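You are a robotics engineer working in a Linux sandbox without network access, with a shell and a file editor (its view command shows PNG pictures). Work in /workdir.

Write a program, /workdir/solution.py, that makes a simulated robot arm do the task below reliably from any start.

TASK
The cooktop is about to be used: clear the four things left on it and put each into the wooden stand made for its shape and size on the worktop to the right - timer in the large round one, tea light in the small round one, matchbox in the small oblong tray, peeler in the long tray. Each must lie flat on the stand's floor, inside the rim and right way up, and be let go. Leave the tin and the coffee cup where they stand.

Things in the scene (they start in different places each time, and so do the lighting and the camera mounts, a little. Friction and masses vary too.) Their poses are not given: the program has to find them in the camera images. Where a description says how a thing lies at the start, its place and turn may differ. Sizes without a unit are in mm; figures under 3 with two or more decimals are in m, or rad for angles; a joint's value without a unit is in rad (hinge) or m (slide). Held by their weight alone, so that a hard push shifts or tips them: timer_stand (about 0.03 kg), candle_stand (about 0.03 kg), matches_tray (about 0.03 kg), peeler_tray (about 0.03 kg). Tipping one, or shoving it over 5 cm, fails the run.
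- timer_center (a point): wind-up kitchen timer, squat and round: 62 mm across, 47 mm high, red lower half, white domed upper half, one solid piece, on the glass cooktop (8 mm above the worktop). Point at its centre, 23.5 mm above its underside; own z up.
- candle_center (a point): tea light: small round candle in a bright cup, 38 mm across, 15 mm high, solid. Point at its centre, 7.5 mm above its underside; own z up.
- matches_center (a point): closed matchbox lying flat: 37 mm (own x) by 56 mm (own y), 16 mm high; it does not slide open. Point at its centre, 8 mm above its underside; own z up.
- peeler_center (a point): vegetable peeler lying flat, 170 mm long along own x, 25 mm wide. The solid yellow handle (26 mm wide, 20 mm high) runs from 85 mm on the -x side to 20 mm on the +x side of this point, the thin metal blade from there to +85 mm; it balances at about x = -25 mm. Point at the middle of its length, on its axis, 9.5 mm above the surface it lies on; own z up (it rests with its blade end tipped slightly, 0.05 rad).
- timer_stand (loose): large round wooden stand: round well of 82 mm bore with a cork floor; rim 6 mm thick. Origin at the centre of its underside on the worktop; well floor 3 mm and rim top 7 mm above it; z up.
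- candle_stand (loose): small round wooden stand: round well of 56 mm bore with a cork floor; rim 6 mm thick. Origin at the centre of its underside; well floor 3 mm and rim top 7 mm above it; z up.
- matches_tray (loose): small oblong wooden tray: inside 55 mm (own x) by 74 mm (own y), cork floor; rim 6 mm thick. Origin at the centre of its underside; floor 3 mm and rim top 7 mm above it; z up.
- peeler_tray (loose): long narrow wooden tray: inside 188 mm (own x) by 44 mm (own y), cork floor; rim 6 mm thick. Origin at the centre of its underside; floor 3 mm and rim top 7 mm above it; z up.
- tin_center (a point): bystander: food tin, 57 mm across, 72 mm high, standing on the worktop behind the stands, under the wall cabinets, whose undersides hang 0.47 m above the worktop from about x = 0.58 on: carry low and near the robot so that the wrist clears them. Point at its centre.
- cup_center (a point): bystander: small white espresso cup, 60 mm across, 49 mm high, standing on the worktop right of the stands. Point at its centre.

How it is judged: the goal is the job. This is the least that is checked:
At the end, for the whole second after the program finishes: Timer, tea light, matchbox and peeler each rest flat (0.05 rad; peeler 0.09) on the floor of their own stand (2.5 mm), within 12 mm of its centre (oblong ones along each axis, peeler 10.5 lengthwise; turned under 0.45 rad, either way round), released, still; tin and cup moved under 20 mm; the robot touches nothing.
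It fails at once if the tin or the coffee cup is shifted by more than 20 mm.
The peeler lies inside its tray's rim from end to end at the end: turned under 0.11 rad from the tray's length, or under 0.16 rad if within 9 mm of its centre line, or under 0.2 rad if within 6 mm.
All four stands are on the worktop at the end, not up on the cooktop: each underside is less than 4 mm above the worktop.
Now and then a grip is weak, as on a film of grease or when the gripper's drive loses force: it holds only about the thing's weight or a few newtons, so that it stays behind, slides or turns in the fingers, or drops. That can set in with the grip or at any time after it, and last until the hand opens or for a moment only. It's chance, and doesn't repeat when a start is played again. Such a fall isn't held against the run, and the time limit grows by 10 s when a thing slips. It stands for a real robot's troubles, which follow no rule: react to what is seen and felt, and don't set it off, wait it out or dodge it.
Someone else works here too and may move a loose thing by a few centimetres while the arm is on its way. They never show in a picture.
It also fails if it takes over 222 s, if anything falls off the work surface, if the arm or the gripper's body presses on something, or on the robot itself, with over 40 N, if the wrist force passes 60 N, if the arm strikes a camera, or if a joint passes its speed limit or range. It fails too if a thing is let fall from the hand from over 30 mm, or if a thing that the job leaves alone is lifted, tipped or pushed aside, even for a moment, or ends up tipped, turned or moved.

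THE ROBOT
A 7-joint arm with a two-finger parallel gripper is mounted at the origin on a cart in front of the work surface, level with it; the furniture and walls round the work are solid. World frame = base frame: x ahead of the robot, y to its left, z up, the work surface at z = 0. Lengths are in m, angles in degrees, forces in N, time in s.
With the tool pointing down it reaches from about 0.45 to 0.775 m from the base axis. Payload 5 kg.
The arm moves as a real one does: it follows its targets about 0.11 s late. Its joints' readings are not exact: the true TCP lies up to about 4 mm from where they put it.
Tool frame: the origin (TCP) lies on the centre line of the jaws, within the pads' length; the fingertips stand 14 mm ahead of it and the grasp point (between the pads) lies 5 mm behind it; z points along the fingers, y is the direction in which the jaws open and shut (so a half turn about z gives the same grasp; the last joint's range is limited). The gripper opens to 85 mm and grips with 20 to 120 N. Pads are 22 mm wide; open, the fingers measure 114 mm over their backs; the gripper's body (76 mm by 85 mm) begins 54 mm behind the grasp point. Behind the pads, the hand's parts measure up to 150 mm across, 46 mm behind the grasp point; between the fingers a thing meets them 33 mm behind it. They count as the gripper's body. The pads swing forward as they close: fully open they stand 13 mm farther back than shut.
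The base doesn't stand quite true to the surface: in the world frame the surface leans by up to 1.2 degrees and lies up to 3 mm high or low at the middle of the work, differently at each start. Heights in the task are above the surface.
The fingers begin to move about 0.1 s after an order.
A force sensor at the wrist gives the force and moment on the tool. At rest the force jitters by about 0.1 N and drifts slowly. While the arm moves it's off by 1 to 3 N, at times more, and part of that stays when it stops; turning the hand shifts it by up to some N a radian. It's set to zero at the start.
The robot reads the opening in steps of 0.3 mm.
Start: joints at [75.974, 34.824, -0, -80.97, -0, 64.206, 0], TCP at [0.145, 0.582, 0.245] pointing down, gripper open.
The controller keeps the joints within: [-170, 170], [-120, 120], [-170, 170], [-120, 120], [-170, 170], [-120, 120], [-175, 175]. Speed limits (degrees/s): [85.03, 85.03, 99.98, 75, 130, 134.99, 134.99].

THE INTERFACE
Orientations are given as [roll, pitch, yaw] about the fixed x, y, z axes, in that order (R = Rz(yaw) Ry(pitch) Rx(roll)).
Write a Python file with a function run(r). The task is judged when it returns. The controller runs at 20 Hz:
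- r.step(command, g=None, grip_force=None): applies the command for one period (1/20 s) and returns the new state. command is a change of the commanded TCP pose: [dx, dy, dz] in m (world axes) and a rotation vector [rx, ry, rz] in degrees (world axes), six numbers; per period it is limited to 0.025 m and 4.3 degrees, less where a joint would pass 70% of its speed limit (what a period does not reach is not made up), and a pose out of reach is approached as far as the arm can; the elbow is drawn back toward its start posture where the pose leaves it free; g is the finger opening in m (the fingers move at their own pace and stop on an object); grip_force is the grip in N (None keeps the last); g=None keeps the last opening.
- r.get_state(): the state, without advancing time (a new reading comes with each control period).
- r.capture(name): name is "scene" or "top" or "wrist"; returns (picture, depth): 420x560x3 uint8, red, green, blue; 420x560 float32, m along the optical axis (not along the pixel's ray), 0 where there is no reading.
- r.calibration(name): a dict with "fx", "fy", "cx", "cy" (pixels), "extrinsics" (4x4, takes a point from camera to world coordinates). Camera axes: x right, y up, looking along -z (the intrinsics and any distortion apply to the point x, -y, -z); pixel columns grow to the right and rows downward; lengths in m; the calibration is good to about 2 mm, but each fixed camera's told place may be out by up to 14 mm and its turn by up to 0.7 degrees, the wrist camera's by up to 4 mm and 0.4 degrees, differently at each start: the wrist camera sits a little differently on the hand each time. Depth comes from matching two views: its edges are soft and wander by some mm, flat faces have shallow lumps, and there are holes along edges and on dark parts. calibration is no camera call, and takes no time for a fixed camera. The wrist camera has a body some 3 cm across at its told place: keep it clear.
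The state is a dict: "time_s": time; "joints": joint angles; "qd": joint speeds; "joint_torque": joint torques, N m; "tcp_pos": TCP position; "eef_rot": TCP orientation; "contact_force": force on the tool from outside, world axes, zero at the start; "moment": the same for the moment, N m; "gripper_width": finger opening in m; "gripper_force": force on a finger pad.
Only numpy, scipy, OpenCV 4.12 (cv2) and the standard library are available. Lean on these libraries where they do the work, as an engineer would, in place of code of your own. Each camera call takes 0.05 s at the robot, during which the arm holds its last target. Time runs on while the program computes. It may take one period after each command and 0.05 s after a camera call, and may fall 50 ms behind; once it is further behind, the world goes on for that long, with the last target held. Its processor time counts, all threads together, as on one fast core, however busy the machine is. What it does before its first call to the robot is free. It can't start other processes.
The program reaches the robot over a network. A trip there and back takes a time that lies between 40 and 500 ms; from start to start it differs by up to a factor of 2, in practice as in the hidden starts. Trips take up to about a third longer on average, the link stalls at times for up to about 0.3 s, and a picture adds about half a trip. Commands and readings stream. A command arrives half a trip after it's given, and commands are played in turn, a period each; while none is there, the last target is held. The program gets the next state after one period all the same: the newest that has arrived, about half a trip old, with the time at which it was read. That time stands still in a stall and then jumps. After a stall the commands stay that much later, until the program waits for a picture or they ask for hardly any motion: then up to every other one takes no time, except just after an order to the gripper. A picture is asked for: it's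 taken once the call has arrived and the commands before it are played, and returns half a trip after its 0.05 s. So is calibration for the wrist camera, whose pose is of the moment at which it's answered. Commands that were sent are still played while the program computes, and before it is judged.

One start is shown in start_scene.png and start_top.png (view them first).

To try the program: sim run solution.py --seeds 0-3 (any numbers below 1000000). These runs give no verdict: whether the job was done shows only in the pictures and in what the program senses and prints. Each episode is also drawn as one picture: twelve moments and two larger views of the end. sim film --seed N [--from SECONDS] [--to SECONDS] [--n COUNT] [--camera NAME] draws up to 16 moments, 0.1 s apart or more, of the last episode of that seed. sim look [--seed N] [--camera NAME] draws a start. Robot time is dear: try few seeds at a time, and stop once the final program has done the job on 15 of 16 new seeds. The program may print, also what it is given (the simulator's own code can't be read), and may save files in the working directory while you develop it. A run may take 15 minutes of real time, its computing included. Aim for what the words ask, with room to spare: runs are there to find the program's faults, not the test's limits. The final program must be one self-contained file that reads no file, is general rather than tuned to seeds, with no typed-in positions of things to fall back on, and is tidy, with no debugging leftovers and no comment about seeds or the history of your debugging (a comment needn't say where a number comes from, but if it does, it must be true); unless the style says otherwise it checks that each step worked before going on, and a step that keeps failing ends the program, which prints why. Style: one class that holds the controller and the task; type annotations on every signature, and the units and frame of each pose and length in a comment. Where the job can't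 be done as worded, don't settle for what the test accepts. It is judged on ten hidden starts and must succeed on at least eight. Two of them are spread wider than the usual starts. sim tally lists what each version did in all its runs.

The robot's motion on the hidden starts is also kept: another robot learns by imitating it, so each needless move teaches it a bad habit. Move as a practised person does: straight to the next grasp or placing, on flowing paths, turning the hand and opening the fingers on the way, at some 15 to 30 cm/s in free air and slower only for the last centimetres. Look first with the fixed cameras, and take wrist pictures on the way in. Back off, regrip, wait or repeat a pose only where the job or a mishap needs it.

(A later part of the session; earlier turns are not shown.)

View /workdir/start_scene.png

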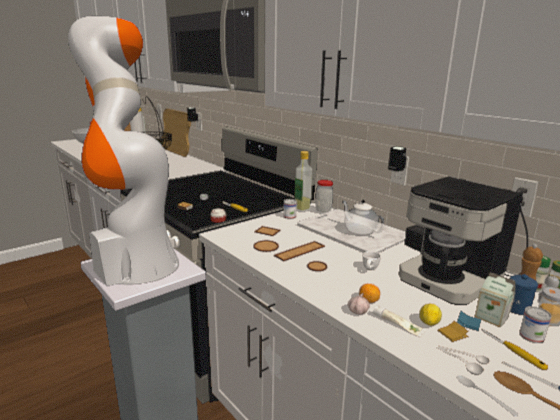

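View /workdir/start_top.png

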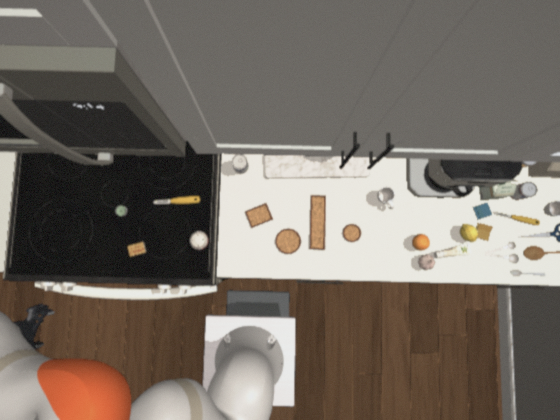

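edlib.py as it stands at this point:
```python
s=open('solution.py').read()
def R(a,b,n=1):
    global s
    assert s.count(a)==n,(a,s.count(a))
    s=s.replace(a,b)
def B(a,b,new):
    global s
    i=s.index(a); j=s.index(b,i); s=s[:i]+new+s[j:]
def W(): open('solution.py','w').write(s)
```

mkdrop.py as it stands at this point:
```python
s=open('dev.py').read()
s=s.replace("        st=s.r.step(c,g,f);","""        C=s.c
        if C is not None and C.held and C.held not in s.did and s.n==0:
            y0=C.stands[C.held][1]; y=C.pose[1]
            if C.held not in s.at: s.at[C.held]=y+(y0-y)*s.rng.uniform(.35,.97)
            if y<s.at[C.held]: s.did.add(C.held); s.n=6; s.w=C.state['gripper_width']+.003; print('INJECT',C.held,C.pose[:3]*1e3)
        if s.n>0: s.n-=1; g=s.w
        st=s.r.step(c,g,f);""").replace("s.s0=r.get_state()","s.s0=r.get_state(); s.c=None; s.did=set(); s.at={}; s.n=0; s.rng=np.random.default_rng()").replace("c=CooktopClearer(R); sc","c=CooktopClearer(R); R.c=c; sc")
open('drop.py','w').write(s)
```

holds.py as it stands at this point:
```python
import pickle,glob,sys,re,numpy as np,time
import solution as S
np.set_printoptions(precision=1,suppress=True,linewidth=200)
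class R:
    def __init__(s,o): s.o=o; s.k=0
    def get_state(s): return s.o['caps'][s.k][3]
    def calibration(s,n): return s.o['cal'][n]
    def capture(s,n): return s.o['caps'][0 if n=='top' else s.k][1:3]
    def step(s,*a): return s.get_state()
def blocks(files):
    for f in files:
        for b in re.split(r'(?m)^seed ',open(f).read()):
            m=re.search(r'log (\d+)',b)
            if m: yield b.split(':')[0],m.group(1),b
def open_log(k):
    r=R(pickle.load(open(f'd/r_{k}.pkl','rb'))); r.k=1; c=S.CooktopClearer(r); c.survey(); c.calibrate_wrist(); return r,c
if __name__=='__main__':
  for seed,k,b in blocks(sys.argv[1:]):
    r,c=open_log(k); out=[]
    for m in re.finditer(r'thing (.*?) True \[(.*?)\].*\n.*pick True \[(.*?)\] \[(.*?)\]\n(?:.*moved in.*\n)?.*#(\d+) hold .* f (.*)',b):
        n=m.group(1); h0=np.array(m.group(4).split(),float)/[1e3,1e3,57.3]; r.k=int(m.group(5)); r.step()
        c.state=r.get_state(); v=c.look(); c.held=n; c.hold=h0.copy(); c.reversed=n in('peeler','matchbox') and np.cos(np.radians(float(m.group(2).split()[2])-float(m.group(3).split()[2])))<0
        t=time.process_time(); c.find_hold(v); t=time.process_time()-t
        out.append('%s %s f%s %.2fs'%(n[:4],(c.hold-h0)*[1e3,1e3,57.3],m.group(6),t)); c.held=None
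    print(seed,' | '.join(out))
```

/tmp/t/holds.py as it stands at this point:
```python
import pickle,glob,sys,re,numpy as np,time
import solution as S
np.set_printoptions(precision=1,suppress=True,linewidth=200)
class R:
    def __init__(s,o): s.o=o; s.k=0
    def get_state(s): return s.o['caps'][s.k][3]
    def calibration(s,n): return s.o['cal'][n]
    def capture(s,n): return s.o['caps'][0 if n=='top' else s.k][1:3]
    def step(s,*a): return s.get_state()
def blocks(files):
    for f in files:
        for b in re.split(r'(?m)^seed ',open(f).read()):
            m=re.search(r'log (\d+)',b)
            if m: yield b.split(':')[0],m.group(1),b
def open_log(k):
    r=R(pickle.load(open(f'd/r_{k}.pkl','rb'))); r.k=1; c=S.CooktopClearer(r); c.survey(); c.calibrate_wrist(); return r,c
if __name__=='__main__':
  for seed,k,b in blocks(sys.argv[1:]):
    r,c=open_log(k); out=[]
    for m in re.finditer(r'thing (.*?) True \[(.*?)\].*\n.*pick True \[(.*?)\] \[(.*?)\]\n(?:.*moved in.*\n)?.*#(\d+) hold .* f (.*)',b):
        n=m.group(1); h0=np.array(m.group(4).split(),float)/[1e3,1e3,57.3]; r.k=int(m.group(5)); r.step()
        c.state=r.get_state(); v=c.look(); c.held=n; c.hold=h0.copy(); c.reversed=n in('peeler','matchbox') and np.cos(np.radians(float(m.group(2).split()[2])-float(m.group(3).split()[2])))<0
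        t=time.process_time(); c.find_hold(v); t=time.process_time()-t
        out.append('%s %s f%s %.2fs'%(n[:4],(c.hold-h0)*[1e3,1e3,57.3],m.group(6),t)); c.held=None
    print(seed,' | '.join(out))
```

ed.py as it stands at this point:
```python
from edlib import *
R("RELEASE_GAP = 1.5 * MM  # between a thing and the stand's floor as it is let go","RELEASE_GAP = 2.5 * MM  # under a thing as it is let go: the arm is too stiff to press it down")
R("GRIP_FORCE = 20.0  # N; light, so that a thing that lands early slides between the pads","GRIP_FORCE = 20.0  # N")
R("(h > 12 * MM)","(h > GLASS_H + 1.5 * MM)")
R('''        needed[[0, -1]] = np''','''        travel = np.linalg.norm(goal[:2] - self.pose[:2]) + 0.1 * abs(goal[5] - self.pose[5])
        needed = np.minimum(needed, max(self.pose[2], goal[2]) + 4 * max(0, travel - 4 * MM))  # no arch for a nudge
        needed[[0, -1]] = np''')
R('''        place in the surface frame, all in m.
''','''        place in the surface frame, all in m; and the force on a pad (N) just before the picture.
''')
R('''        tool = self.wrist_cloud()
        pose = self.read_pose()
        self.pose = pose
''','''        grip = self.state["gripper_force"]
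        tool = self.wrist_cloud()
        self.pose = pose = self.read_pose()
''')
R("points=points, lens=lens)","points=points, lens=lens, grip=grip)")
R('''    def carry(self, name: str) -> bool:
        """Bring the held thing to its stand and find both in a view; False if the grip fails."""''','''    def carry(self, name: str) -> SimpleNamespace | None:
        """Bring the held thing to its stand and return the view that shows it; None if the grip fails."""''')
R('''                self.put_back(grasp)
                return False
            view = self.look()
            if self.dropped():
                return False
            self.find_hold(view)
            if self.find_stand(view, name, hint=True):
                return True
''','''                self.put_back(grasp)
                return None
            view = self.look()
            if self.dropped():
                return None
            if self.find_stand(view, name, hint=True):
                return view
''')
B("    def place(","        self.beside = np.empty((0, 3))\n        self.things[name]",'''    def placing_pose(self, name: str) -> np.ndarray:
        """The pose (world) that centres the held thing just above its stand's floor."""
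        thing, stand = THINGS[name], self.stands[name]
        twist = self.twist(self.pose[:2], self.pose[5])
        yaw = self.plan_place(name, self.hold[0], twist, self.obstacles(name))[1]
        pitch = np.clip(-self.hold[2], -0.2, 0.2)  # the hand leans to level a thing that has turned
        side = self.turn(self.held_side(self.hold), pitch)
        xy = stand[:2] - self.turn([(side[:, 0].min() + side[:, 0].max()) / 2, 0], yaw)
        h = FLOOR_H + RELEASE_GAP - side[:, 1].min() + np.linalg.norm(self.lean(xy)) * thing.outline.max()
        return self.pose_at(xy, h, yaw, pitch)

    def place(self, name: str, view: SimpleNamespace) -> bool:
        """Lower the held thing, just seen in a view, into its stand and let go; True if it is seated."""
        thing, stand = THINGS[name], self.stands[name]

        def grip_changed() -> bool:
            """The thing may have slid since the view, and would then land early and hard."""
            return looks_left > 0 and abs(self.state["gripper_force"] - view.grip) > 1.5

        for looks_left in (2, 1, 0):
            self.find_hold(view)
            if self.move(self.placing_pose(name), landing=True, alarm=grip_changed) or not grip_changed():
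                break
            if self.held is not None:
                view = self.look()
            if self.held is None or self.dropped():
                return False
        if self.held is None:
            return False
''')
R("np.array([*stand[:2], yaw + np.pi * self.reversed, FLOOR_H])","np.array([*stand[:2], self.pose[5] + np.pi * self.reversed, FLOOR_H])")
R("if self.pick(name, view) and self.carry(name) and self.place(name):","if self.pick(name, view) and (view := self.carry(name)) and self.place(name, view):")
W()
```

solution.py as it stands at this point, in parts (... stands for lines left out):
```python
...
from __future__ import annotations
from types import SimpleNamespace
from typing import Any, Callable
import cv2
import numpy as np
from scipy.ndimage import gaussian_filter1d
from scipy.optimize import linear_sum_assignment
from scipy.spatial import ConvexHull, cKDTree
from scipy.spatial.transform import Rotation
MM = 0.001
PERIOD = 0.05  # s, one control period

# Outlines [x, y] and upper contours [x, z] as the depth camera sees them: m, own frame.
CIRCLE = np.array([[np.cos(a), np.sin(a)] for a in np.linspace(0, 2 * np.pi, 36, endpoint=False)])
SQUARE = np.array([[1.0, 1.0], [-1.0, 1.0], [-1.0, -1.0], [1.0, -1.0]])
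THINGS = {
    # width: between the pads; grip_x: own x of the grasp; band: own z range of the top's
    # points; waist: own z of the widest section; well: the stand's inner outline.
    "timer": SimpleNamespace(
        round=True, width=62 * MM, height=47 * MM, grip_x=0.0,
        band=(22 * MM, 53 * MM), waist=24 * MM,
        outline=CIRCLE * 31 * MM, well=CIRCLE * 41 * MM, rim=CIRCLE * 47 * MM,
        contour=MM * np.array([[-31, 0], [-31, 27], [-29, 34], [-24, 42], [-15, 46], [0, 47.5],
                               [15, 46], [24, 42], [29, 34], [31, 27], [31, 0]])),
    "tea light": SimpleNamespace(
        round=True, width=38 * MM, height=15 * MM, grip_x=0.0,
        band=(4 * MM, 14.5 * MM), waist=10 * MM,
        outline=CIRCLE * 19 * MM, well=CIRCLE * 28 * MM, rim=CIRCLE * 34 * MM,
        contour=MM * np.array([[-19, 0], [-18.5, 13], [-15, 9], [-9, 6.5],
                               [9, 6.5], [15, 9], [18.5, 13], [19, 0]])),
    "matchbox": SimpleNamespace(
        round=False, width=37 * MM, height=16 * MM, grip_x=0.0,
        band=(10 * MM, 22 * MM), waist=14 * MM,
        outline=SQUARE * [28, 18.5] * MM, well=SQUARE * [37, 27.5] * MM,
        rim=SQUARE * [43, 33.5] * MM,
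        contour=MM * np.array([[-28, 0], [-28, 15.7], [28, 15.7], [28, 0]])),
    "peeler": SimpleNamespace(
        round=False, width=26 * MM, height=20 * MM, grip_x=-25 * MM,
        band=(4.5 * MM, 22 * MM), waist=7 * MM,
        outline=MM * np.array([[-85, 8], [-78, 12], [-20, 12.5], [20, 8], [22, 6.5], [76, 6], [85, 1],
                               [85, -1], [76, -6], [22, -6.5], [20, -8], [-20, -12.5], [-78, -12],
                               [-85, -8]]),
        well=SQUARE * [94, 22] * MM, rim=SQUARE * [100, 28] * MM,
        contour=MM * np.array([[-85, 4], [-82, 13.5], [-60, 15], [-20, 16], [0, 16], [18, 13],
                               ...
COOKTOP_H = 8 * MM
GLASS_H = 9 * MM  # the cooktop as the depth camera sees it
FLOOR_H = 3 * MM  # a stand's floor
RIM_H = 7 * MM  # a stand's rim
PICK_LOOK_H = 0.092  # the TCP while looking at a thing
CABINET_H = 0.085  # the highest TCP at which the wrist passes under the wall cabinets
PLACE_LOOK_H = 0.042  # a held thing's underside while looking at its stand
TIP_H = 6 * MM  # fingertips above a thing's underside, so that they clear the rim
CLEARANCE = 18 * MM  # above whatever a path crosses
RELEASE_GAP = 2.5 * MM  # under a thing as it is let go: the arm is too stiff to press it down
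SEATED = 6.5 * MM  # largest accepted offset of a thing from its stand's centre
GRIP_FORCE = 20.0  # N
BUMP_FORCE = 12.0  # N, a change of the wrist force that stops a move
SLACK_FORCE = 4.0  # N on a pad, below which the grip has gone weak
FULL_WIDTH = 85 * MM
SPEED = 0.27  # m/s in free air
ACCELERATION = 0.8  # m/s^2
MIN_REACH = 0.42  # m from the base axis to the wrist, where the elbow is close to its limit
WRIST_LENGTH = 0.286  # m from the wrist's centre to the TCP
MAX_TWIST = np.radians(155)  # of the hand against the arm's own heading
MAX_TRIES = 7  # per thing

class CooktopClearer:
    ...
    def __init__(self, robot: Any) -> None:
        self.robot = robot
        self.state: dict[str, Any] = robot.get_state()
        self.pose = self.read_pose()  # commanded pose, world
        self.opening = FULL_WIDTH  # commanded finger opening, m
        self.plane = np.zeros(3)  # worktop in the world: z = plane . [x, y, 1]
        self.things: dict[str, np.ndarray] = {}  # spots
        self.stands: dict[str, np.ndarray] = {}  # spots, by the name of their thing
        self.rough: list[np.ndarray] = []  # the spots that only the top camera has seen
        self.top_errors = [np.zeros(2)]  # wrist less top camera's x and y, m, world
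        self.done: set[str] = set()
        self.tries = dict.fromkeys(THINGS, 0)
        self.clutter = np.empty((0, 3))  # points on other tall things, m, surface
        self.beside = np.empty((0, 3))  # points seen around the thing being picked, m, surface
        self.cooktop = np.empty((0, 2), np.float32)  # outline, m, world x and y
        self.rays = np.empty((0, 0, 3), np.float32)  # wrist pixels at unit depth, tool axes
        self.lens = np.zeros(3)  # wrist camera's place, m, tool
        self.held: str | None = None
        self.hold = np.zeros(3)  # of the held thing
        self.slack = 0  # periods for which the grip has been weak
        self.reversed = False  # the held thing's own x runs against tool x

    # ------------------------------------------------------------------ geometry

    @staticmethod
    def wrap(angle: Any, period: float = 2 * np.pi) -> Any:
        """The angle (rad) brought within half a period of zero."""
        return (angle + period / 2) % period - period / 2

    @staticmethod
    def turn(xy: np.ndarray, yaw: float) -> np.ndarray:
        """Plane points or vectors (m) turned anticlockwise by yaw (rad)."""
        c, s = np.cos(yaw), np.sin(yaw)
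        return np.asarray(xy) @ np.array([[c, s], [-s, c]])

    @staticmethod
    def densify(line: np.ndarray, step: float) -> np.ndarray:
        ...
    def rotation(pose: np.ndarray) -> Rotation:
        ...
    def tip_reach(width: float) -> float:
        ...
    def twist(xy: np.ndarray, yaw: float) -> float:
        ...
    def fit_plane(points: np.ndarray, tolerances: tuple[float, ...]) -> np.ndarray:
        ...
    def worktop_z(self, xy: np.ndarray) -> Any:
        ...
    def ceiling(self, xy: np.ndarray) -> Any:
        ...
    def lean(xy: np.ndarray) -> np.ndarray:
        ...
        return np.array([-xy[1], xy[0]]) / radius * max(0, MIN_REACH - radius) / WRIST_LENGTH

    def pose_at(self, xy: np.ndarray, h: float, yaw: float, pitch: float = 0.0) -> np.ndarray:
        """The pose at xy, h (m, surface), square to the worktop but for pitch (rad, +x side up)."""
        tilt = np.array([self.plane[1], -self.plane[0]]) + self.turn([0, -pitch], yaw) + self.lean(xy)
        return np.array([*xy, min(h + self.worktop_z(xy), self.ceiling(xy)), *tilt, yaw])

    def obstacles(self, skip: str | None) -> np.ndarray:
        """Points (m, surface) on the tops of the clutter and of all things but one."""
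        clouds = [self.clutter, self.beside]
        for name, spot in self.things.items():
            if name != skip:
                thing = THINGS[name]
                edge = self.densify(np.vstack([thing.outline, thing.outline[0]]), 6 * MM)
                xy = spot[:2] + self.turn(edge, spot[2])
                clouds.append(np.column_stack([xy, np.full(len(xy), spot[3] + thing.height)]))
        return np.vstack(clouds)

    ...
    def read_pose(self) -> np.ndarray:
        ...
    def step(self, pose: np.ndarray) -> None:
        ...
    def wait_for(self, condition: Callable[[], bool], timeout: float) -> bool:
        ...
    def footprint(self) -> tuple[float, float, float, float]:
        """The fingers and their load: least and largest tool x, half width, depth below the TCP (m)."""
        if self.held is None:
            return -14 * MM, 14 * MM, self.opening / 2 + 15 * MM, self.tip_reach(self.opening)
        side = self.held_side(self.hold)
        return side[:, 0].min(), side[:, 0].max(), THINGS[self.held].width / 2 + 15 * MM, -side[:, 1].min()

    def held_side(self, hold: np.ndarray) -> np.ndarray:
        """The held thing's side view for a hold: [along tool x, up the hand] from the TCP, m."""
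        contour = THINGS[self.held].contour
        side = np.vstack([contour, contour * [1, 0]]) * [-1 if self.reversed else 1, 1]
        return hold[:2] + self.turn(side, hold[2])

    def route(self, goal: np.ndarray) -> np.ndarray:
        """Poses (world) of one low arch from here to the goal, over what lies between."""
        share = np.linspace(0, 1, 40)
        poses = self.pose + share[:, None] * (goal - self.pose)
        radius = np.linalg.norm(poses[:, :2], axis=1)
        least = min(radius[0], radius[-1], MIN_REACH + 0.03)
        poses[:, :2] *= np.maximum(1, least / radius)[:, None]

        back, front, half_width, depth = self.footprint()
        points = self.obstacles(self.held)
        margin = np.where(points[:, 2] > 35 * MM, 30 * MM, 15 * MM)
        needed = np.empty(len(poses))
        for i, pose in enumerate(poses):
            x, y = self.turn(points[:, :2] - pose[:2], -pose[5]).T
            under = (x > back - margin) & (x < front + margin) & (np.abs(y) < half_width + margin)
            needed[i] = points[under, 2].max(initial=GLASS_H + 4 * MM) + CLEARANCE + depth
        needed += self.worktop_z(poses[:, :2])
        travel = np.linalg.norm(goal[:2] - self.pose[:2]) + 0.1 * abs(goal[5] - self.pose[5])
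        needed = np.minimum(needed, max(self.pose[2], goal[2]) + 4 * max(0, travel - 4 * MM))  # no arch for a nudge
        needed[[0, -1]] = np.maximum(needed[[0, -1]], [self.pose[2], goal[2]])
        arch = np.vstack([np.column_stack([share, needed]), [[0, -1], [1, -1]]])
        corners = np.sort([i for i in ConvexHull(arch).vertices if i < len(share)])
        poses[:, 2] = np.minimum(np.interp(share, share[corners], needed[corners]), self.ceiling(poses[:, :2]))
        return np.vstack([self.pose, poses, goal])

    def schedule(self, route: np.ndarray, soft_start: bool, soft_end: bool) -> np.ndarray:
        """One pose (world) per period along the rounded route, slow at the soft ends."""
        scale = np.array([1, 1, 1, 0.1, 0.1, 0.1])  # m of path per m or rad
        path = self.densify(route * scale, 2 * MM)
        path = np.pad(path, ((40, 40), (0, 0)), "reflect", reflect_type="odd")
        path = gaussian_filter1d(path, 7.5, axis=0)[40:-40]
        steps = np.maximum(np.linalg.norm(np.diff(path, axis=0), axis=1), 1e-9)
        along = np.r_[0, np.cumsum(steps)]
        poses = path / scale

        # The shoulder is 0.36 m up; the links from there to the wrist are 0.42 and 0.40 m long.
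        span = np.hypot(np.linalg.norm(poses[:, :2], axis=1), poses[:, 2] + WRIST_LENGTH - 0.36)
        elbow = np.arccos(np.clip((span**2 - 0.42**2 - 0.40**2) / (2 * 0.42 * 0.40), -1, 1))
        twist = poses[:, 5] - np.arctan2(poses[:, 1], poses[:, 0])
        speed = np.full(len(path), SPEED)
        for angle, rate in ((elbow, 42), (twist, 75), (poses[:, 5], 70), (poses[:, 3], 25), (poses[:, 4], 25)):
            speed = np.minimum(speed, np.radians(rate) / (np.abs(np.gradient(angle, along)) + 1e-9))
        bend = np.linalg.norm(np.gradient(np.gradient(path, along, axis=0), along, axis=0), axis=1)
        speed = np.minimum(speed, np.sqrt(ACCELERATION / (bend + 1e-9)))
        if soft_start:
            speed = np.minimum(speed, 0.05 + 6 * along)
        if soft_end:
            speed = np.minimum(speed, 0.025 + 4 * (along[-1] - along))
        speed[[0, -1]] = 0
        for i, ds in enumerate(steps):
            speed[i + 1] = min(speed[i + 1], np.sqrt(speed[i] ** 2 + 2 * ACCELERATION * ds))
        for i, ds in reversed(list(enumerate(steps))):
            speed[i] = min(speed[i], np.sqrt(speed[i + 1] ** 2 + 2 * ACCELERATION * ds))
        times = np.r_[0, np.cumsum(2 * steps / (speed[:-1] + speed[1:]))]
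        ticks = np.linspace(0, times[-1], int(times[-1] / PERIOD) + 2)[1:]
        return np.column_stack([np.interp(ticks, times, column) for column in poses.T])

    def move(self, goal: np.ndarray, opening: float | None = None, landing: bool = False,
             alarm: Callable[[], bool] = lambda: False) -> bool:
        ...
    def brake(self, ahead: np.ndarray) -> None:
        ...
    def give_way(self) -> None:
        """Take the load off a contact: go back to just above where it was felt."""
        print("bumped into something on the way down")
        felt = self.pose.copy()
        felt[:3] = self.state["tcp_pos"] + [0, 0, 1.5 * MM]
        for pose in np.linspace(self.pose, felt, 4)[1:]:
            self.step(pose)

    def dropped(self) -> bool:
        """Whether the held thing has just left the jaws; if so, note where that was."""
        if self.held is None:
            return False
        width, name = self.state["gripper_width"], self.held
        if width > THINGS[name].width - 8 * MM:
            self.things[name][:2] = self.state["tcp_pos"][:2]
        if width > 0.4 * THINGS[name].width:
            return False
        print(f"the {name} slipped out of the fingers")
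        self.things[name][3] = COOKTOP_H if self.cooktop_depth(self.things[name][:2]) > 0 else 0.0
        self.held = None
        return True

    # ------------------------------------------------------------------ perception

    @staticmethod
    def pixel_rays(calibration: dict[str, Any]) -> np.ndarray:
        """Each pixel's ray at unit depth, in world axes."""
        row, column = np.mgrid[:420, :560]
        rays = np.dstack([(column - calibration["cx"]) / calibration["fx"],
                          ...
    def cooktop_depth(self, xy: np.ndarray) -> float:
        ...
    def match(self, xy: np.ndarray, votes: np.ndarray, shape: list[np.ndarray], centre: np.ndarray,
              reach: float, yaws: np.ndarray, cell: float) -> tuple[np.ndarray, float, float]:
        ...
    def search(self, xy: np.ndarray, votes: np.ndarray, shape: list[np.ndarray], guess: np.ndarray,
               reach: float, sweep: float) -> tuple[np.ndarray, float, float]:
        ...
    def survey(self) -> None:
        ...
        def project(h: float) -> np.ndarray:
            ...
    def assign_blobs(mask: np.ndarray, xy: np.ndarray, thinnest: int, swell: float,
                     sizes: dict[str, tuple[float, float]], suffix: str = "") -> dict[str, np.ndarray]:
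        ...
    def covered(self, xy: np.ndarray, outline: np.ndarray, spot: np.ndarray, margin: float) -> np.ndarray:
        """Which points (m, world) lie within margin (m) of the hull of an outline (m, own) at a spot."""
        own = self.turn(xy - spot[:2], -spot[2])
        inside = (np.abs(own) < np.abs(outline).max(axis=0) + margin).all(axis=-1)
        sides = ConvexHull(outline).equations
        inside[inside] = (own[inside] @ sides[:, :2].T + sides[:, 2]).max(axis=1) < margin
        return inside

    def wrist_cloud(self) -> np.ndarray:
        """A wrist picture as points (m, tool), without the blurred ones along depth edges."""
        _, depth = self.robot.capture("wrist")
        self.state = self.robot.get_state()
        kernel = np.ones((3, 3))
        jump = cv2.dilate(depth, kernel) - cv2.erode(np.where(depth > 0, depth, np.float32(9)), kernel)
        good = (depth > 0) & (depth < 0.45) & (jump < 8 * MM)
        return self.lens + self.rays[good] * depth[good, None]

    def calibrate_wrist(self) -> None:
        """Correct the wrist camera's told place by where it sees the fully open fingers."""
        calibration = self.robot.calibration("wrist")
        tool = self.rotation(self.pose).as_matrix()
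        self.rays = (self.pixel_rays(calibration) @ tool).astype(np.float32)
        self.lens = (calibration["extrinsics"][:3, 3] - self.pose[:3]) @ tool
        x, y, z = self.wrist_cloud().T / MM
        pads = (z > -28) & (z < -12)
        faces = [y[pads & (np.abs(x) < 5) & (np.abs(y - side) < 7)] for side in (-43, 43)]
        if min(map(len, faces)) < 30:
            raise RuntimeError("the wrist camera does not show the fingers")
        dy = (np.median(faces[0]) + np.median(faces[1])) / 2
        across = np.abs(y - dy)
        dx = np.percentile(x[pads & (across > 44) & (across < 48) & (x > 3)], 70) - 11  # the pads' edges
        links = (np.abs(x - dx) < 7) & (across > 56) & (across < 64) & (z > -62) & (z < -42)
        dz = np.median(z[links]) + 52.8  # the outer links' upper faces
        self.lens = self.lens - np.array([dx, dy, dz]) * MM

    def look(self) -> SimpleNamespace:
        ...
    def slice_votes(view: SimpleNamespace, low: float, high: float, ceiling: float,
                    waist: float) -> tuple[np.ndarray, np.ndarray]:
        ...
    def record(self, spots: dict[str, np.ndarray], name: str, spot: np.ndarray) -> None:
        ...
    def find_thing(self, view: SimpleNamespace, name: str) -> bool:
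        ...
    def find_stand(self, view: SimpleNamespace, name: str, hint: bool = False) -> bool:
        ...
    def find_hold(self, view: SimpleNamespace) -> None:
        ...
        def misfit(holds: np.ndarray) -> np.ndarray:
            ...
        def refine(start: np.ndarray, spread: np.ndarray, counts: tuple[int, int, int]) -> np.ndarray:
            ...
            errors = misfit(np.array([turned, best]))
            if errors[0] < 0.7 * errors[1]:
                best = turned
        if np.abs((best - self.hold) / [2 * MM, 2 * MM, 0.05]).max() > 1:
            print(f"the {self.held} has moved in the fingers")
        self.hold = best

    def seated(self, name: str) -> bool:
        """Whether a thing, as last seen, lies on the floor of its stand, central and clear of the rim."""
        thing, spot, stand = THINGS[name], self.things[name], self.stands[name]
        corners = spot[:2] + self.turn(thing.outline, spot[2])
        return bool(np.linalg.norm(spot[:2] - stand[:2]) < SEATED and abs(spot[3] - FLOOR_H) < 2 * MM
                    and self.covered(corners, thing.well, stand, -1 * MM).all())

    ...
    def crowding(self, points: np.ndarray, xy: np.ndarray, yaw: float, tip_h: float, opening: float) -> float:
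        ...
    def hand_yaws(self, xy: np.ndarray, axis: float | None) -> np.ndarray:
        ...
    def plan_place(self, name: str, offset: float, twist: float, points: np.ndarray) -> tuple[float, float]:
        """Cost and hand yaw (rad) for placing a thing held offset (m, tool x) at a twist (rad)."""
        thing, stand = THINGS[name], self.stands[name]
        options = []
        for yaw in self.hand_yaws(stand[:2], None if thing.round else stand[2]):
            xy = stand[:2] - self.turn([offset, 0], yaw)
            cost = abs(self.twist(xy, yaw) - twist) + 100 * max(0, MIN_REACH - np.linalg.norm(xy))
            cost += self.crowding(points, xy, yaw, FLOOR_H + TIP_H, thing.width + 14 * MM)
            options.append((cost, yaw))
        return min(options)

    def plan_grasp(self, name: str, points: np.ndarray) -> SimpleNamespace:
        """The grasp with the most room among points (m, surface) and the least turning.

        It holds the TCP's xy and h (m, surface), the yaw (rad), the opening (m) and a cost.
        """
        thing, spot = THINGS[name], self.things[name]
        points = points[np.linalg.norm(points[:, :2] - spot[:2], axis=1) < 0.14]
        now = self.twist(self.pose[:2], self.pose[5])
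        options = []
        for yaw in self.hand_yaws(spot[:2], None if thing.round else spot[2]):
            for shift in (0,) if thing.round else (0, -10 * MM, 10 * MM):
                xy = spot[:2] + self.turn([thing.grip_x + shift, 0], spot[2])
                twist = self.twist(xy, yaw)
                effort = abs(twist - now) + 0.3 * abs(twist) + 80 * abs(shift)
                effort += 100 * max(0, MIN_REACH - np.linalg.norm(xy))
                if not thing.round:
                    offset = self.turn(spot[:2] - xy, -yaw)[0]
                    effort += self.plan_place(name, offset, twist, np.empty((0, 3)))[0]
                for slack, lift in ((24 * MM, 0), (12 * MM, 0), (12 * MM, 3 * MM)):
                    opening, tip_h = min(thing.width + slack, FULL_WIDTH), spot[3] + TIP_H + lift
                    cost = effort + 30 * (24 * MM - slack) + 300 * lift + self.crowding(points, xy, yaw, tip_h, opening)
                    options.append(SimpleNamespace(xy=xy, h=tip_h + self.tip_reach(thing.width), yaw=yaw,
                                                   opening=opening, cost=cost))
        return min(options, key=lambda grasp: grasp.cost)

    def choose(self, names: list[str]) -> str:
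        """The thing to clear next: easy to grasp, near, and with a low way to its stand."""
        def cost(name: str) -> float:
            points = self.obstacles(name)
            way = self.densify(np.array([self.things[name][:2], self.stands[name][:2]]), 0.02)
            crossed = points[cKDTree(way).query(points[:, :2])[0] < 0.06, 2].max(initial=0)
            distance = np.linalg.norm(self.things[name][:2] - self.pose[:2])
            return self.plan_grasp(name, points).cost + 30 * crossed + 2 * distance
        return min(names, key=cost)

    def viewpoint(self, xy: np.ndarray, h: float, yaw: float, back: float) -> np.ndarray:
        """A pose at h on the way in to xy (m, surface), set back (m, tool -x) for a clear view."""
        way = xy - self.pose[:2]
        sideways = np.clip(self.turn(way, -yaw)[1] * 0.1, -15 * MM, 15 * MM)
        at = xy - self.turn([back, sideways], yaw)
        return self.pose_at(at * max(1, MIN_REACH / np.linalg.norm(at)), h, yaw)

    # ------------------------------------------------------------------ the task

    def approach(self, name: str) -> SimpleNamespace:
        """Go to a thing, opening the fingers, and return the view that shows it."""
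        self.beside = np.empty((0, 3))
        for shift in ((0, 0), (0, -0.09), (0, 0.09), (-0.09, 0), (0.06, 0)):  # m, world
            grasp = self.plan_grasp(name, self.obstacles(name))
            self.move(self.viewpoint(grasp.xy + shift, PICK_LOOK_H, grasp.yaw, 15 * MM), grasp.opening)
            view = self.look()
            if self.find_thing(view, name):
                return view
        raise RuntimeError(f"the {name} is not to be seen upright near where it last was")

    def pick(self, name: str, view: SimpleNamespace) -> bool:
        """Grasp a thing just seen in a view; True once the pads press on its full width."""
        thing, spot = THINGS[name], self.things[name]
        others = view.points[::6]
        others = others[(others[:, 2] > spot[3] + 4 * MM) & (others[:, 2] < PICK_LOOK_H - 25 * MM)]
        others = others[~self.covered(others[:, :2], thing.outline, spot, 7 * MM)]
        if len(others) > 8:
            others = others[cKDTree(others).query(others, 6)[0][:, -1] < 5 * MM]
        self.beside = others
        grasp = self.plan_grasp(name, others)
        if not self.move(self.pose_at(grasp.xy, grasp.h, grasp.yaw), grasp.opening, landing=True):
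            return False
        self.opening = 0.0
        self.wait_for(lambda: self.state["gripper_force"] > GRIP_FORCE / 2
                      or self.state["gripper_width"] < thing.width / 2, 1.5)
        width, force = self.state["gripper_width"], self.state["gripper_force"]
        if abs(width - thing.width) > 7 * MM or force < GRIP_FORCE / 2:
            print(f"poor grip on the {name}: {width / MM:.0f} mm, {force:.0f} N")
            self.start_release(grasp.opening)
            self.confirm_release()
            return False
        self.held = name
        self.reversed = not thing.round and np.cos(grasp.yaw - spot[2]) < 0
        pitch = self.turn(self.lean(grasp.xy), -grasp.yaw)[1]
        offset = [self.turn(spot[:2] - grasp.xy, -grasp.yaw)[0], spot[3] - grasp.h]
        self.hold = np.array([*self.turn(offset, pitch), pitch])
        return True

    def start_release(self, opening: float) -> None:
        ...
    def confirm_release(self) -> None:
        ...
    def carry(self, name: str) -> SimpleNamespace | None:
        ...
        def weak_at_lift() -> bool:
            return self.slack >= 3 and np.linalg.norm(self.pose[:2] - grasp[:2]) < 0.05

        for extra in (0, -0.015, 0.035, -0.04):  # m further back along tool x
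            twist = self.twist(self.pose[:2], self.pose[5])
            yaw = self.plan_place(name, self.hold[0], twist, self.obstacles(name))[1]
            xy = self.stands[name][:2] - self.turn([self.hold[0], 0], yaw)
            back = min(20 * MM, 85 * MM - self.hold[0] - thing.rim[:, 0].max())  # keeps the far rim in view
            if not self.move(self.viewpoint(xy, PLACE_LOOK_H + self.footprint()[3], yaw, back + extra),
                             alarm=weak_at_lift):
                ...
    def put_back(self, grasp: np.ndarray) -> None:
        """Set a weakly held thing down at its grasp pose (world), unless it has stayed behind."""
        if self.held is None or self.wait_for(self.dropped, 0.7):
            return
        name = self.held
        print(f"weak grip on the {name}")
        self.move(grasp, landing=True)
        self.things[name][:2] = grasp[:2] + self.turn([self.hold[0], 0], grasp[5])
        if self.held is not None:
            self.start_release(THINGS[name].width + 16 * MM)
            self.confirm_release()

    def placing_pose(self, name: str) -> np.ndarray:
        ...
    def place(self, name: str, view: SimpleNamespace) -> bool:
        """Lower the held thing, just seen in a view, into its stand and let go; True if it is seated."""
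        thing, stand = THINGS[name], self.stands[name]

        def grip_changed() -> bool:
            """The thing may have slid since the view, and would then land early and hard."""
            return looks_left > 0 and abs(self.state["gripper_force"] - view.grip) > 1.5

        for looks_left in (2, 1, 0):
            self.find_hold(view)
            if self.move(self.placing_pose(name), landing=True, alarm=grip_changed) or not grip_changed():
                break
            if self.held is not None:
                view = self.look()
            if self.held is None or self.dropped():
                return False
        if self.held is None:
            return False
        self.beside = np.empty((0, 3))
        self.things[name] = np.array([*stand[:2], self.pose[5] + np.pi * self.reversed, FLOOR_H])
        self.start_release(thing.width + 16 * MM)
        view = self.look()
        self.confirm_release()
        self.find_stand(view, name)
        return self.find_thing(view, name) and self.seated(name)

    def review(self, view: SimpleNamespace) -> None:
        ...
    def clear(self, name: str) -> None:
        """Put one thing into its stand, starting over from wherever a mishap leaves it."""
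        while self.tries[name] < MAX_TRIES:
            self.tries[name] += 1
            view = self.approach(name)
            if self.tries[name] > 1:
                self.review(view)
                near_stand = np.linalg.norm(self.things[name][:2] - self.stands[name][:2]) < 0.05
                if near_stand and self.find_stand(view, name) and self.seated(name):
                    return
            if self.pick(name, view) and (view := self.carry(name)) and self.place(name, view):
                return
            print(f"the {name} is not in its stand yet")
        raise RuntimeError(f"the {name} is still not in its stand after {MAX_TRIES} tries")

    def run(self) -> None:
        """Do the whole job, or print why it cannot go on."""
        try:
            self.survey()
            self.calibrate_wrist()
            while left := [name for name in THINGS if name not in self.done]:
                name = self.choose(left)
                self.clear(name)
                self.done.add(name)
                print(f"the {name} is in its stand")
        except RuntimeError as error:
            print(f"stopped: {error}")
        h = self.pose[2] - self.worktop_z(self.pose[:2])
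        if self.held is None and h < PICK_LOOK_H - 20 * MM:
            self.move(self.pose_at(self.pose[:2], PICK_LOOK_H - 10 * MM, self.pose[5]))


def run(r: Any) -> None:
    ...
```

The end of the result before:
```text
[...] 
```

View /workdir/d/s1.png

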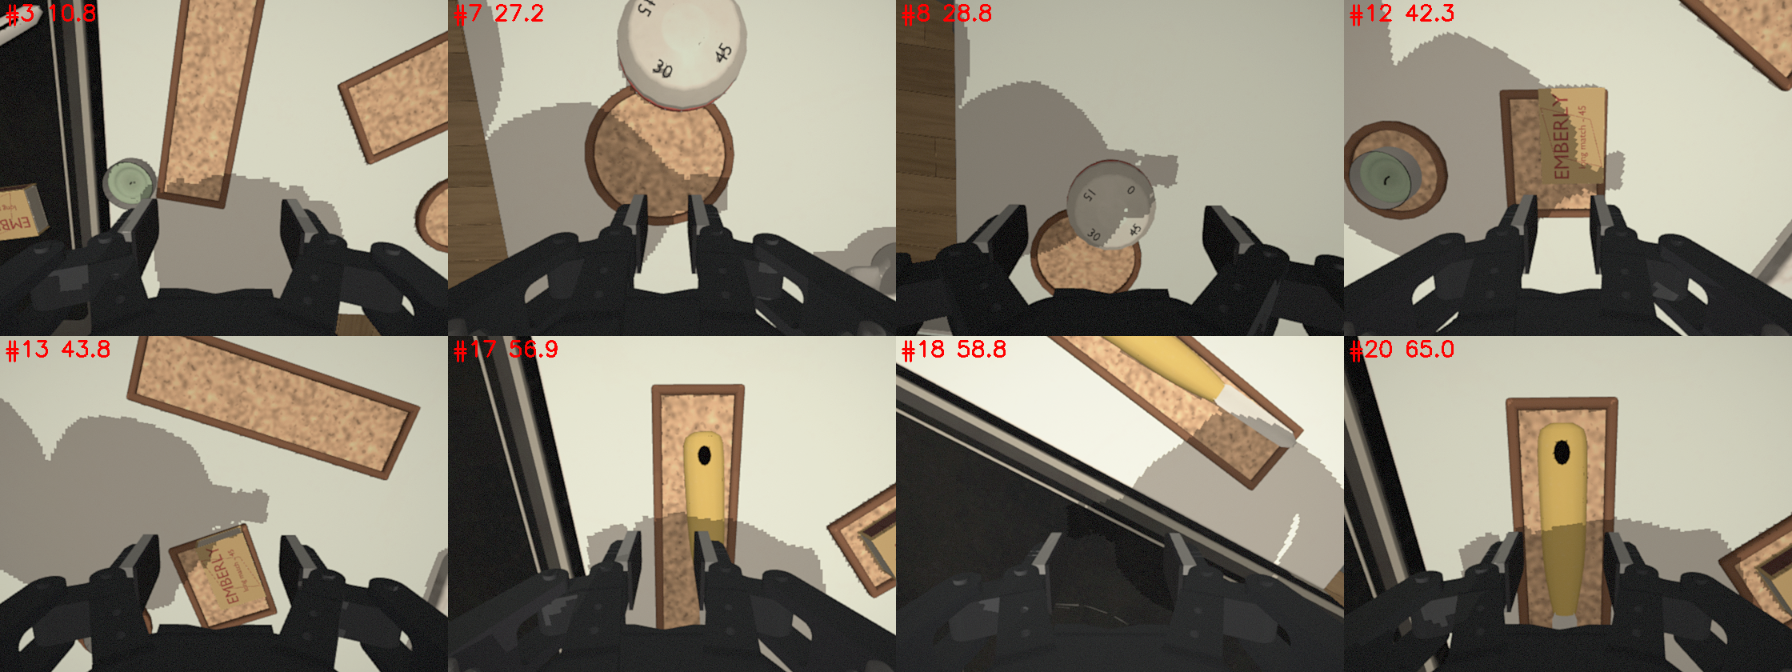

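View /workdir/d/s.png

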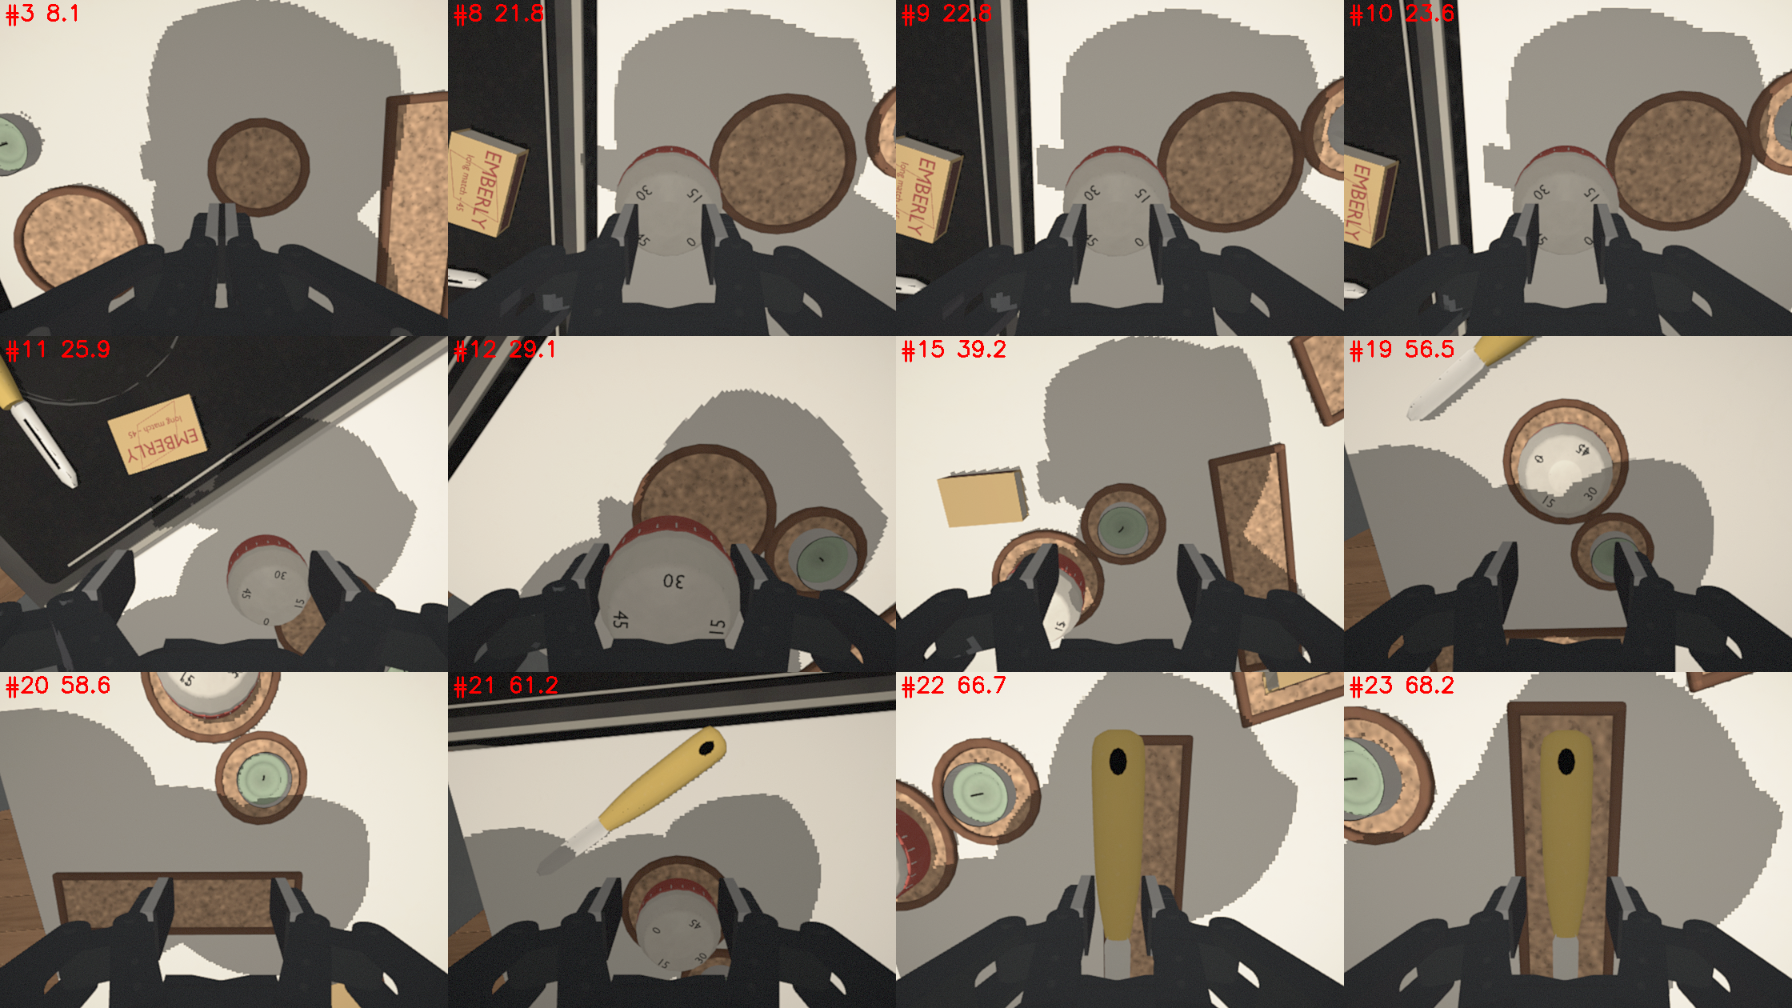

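```bash
cd /workdir; cat > ed.py <<'E'
from edlib import *
B("    @staticmethod\n    def lean(","    def obstacles(",'''    def slant(self, pose: np.ndarray) -> np.ndarray:
        """A pose's tilt (rad) from square to the worktop: [roll about tool x, pitch with +x side up]."""
        return self.turn(pose[3:5] - [self.plane[1], -self.plane[0]], -pose[5]) * [1, -1]

    def pose_at(self, xy: np.ndarray, h: float, yaw: float, pitch: float = 0.0) -> np.ndarray:
        """The pose at xy, h (m, surface), square to the worktop but for pitch (rad, +x side up).

        Close to the base, the hand leans just enough to keep the wrist at its least reach.
        """
        tilt = np.array([self.plane[1], -self.plane[0]]) + self.turn([0, -pitch], yaw)
        wrist = xy + WRIST_LENGTH * np.array([tilt[1], -tilt[0]])
        radius = np.linalg.norm(wrist)
        tilt += np.array([-wrist[1], wrist[0]]) / radius * max(0, MIN_REACH - radius) / WRIST_LENGTH
        return np.array([*xy, min(h + self.worktop_z(xy), self.ceiling(xy)), *tilt, yaw])

''')
R("pitch = self.turn(self.lean(grasp.xy), -grasp.yaw)[1]","pitch = -self.slant(self.pose)[1]")
B("        side = self.turn(self.held_side(self.hold), pitch)","    def place(",'''        roll, pitch = self.slant(self.pose_at(stand[:2] - self.turn([self.hold[0], 0], yaw), 0, yaw, pitch))
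        side = self.turn(self.held_side(self.hold), pitch)
        xy = stand[:2] - self.turn([(side[:, 0].min() + side[:, 0].max()) / 2, 0], yaw)
        h = FLOOR_H + RELEASE_GAP - side[:, 1].min() + abs(roll) * thing.width / 2
        return self.pose_at(xy, h, yaw, pitch)

''')
R("0.025 + 4 * (along[-1] - along)","0.018 + 3.5 * (along[-1] - along)")
# timer carry height
R('''    def held_side(''','''    def least_carry_h(self) -> float:
        """The lowest TCP height (m, surface) at which shut fingers pass over their own fallen load."""
        return GLASS_H + THINGS[self.held].height + self.tip_reach(0) + 2 * MM if self.held else 0.0

    def held_side(''')
R("        needed += self.worktop_z(poses[:, :2])","        needed = np.maximum(needed, self.least_carry_h()) + self.worktop_z(poses[:, :2])")
R('''            if not self.move(self.viewpoint(xy, PLACE_LOOK_H + self.footprint()[3], yaw, back + extra),
                             alarm=weak_at_lift):''','''            h = max(PLACE_LOOK_H + self.footprint()[3], self.least_carry_h())
            if not self.move(self.viewpoint(xy, h, yaw, back + extra), alarm=weak_at_lift):''')
B("    def dropped(","    # ------------------------------------------------------------------ perception",'''    def dropped(self) -> bool:
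        """Whether the held thing has just left the jaws; if so, open them and note where it fell."""
        if self.held is None:
            return False
        name, width = self.held, THINGS[self.held].width
        if self.state["gripper_force"] > 0.3:
            self.things[name][:2] = self.state["tcp_pos"][:2]
        if self.state["gripper_width"] > width - 12 * MM:
            return False
        print(f"the {name} slipped out of the fingers")
        self.things[name][2] = self.read_pose()[5] + np.pi * self.reversed
        self.things[name][3] = COOKTOP_H if self.cooktop_depth(self.things[name][:2]) > 0 else 0.0
        self.held, self.opening = None, min(width + FINGER_ROOM, FULL_WIDTH)
        return True

''')
R("FULL_WIDTH = 85 * MM\n","FULL_WIDTH = 85 * MM  # the gripper's largest opening\nFINGER_ROOM = 24 * MM  # opening beyond a thing's width on the way to it\nRELEASE_ROOM = 16 * MM  # opening beyond a thing's width to let it go\n")
R("((24 * MM, 0), (12 * MM, 0), (12 * MM, 3 * MM))","((FINGER_ROOM, 0), (FINGER_ROOM / 2, 0), (FINGER_ROOM / 2, 3 * MM))")
R("30 * (24 * MM - slack) + 300 * lift + self.crowding(points, xy, yaw, tip_h, opening)","30 * (FINGER_ROOM - room) + 300 * lift\n                    cost += self.crowding(points, xy, yaw, tip_h, opening)")
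R("for slack, lift in","for room, lift in"); R("min(thing.width + slack, FULL","min(thing.width + room, FULL")
R("width + 16 * MM)","width + RELEASE_ROOM)",2); R("thing.width + 14 * MM)","thing.width + RELEASE_ROOM)")
B("    def choose(","    def viewpoint(",'''    def choose(self, names: list[str]) -> str:
        """The thing to clear next: easy to grasp, near, and so that little is carried over the timer."""
        def crosses(name: str, timer: np.ndarray) -> bool:
            """Whether a thing's way to its stand leads over the timer at a spot."""
            way = self.densify(np.array([self.things[name][:2], self.stands[name][:2]]), 0.01)
            way *= np.maximum(1, (MIN_REACH + 0.03) / np.linalg.norm(way, axis=1))[:, None]
            return np.linalg.norm(way - timer[:2], axis=1).min() < 0.06 + THINGS[name].outline.max()

        def cost(name: str) -> float:
            effort = self.plan_grasp(name, self.obstacles(name)).cost
            effort += 2 * np.linalg.norm(self.things[name][:2] - self.pose[:2])
            if "timer" not in names:
                return effort
            if name != "timer":
                return effort + 3 * (crosses(name, self.things["timer"]) > crosses(name, self.stands["timer"]))
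            return effort + 3 * any(crosses(other, self.stands[name]) > crosses(other, self.things[name])
                                    for other in names if other != name)

        return min(names, key=cost)

''')
B("    def approach(","    def pick(",'''    def approach(self, name: str) -> SimpleNamespace:
        """Go to a thing, opening the fingers, and return a view that shows it well."""
        self.beside = np.empty((0, 3))
        shifts = [(0, 0), (0, 0.09), (0, -0.09), (-0.09, 0), (0.07, 0)]  # where to search: m, world
        seen_before = False
        while shifts:
            expected = self.things[name].copy()
            grasp = self.plan_grasp(name, self.obstacles(name))
            self.move(self.viewpoint(grasp.xy + shifts[0], PICK_LOOK_H, grasp.yaw, 15 * MM), grasp.opening)
            view = self.look()
            if not self.find_thing(view, name):
                shifts.pop(0)
                continue
            change = self.things[name] - expected
            in_good_view = (np.linalg.norm(change[:2] - shifts[0]) < 0.06
                            and (THINGS[name].round or abs(self.wrap(change[2], np.pi)) < 0.6))
            if in_good_view or seen_before:
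                return view
            shifts[0], seen_before = (0, 0), True
        raise RuntimeError(f"the {name} is not to be seen upright near where it last was")

''')
# markings
R('''    # points; waist: own z of the widest section; well: the stand's inner outline.''','''    # points; waist: own z of the widest section; well, rim: the stand's inner and outer
    # outlines; marked: [least x, largest x, half width] of dark marks that only the top bears.''')
R("height=47 * MM, grip_x=0.0,","height=47 * MM, grip_x=0.0, marked=None,")
R("height=15 * MM, grip_x=0.0,","height=15 * MM, grip_x=0.0, marked=None,")
R("height=16 * MM, grip_x=0.0,","height=16 * MM, grip_x=0.0, marked=MM * np.array([-20, 20, 11]),")
R("grip_x=-25 * MM,","grip_x=-25 * MM, marked=MM * np.array([32, 65, 3]),")
B("    def wrist_cloud(","    def calibrate_wrist(",'''    def wrist_cloud(self) -> tuple[np.ndarray, np.ndarray]:
        """A wrist picture as points (m, tool) off the blurred depth edges, and which are on thin dark lines."""
        picture, depth = self.robot.capture("wrist")
        self.state = self.robot.get_state()
        kernel = np.ones((3, 3))
        jump = cv2.dilate(depth, kernel) - cv2.erode(np.where(depth > 0, depth, np.float32(9)), kernel)
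        good = (depth > 0) & (depth < 0.45) & (jump < 8 * MM)
        green = cv2.blur(picture[..., 1], (2, 2))
        lines = green < 0.85 * cv2.morphologyEx(green, cv2.MORPH_CLOSE, np.ones((9, 9)))
        return self.lens + self.rays[good] * depth[good, None], lines[good]

''')
R("self.wrist_cloud().T / MM","self.wrist_cloud()[0].T / MM"); R("tool = self.wrist_cloud()\n","tool, lines = self.wrist_cloud()\n"); R("lens=lens, grip=grip)","lines=lines, lens=lens, grip=grip)")
R("place in the surface frame, all in m; and the force on a pad (N) just before the picture.","place in the surface frame, all in m; which points lie on thin dark lines; and the force\n        on a pad (N) just before the picture.")
R('''    def seated(''','''    def upside_down(self, view: SimpleNamespace, name: str) -> bool:
        """Whether a thing with a marked top, just found in a view, shows a blank face."""
        marked, spot = THINGS[name].marked, self.things[name]
        if marked is None:
            return False
        x, y = self.turn(view.points[:, :2] - spot[:2], -spot[2]).T
        patch = (x > marked[0]) & (x < marked[1]) & (np.abs(y) < marked[2]) & (view.points[:, 2] < spot[3] + 25 * MM)
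        return bool(patch.sum() > 200 and view.lines[patch].mean() < 0.01)

    def seated(''')
R('''                self.review(view)
''','''                self.review(view)
                if self.upside_down(view, name):
                    self.overturned.add(name)
''')
R("        self.tries = dict","        self.overturned: set[str] = set()\n        self.tries = dict")
R('''                print(f"the {name} is in its stand")
''','''                print(f"the {name} is in its stand")
            if self.overturned:
                raise RuntimeError(f"upside down after a fall, and beyond righting: {', '.join(self.overturned)}")
''')
W()
E
python3 ed.py; python3 mk.py; python3 mkdrop.py; cat > marks.py <<'E'
from holds import *
for seed,k,b in blocks(sys.argv[1:]):
    r,c=open_log(k); out=[]
    for m in re.finditer(r'#(\d+) thing (peeler|matchbox) True \[(.*?)\]',b):
        r.k=int(m.group(1)); n=m.group(2); c.state=r.get_state()
        if c.state['tcp_pos'][2]<.06: continue
        v=c.look(); spot=c.things[n]=np.array(m.group(3).split(),float)/[1e3,1e3,57.3,1e3]; marked=S.THINGS[n].marked
        x,y=c.turn(v.points[:,:2]-spot[:2],-spot[2]).T; p=(x>marked[0])&(x<marked[1])&(abs(y)<marked[2])&(v.points[:,2]<spot[3]+.025)
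        out.append(f'{n} {p.sum()} {v.lines[p].mean():.3f} {c.upside_down(v,n)}')
    print(seed,out)
E
python3 marks.py log1 log2 log4
```

```text
5 ['peeler 421 0.420 False', 'peeler 264 0.303 False', 'matchbox 2707 0.318 False']
6 ['matchbox 2754 0.005 True', 'peeler 689 0.479 False', 'peeler 559 0.444 False']
8 ['matchbox 2685 0.253 False', 'peeler 419 0.408 False']
9 ['peeler 441 0.472 False', 'matchbox 2728 0.000 True']
10 ['matchbox 2559 0.301 False', 'peeler 422 0.415 False']
7 ['matchbox 2563 0.307 False', 'peeler 766 0.422 False']
11 ['peeler 724 0.427 False', 'matchbox 2889 0.308 False']
12 ['matchbox 2715 0.004 True', 'peeler 427 0.379 False']
13 ['peeler 471 0.333 False', 'matchbox 2669 0.040 False']
14 ['peeler 441 0.274 False', 'matchbox 2681 0.103 False']
15 ['matchbox 2725 0.180 False', 'peeler 715 0.305 False']
17 ['matchbox 2769 0.289 False', 'matchbox 2156 0.346 False', 'peeler 422 0.429 False', 'peeler 709 0.056 False']
18 ['matchbox 2641 0.292 False', 'matchbox 2472 0.000 True', 'peeler 446 0.422 False', 'peeler 485 0.002 True']
```

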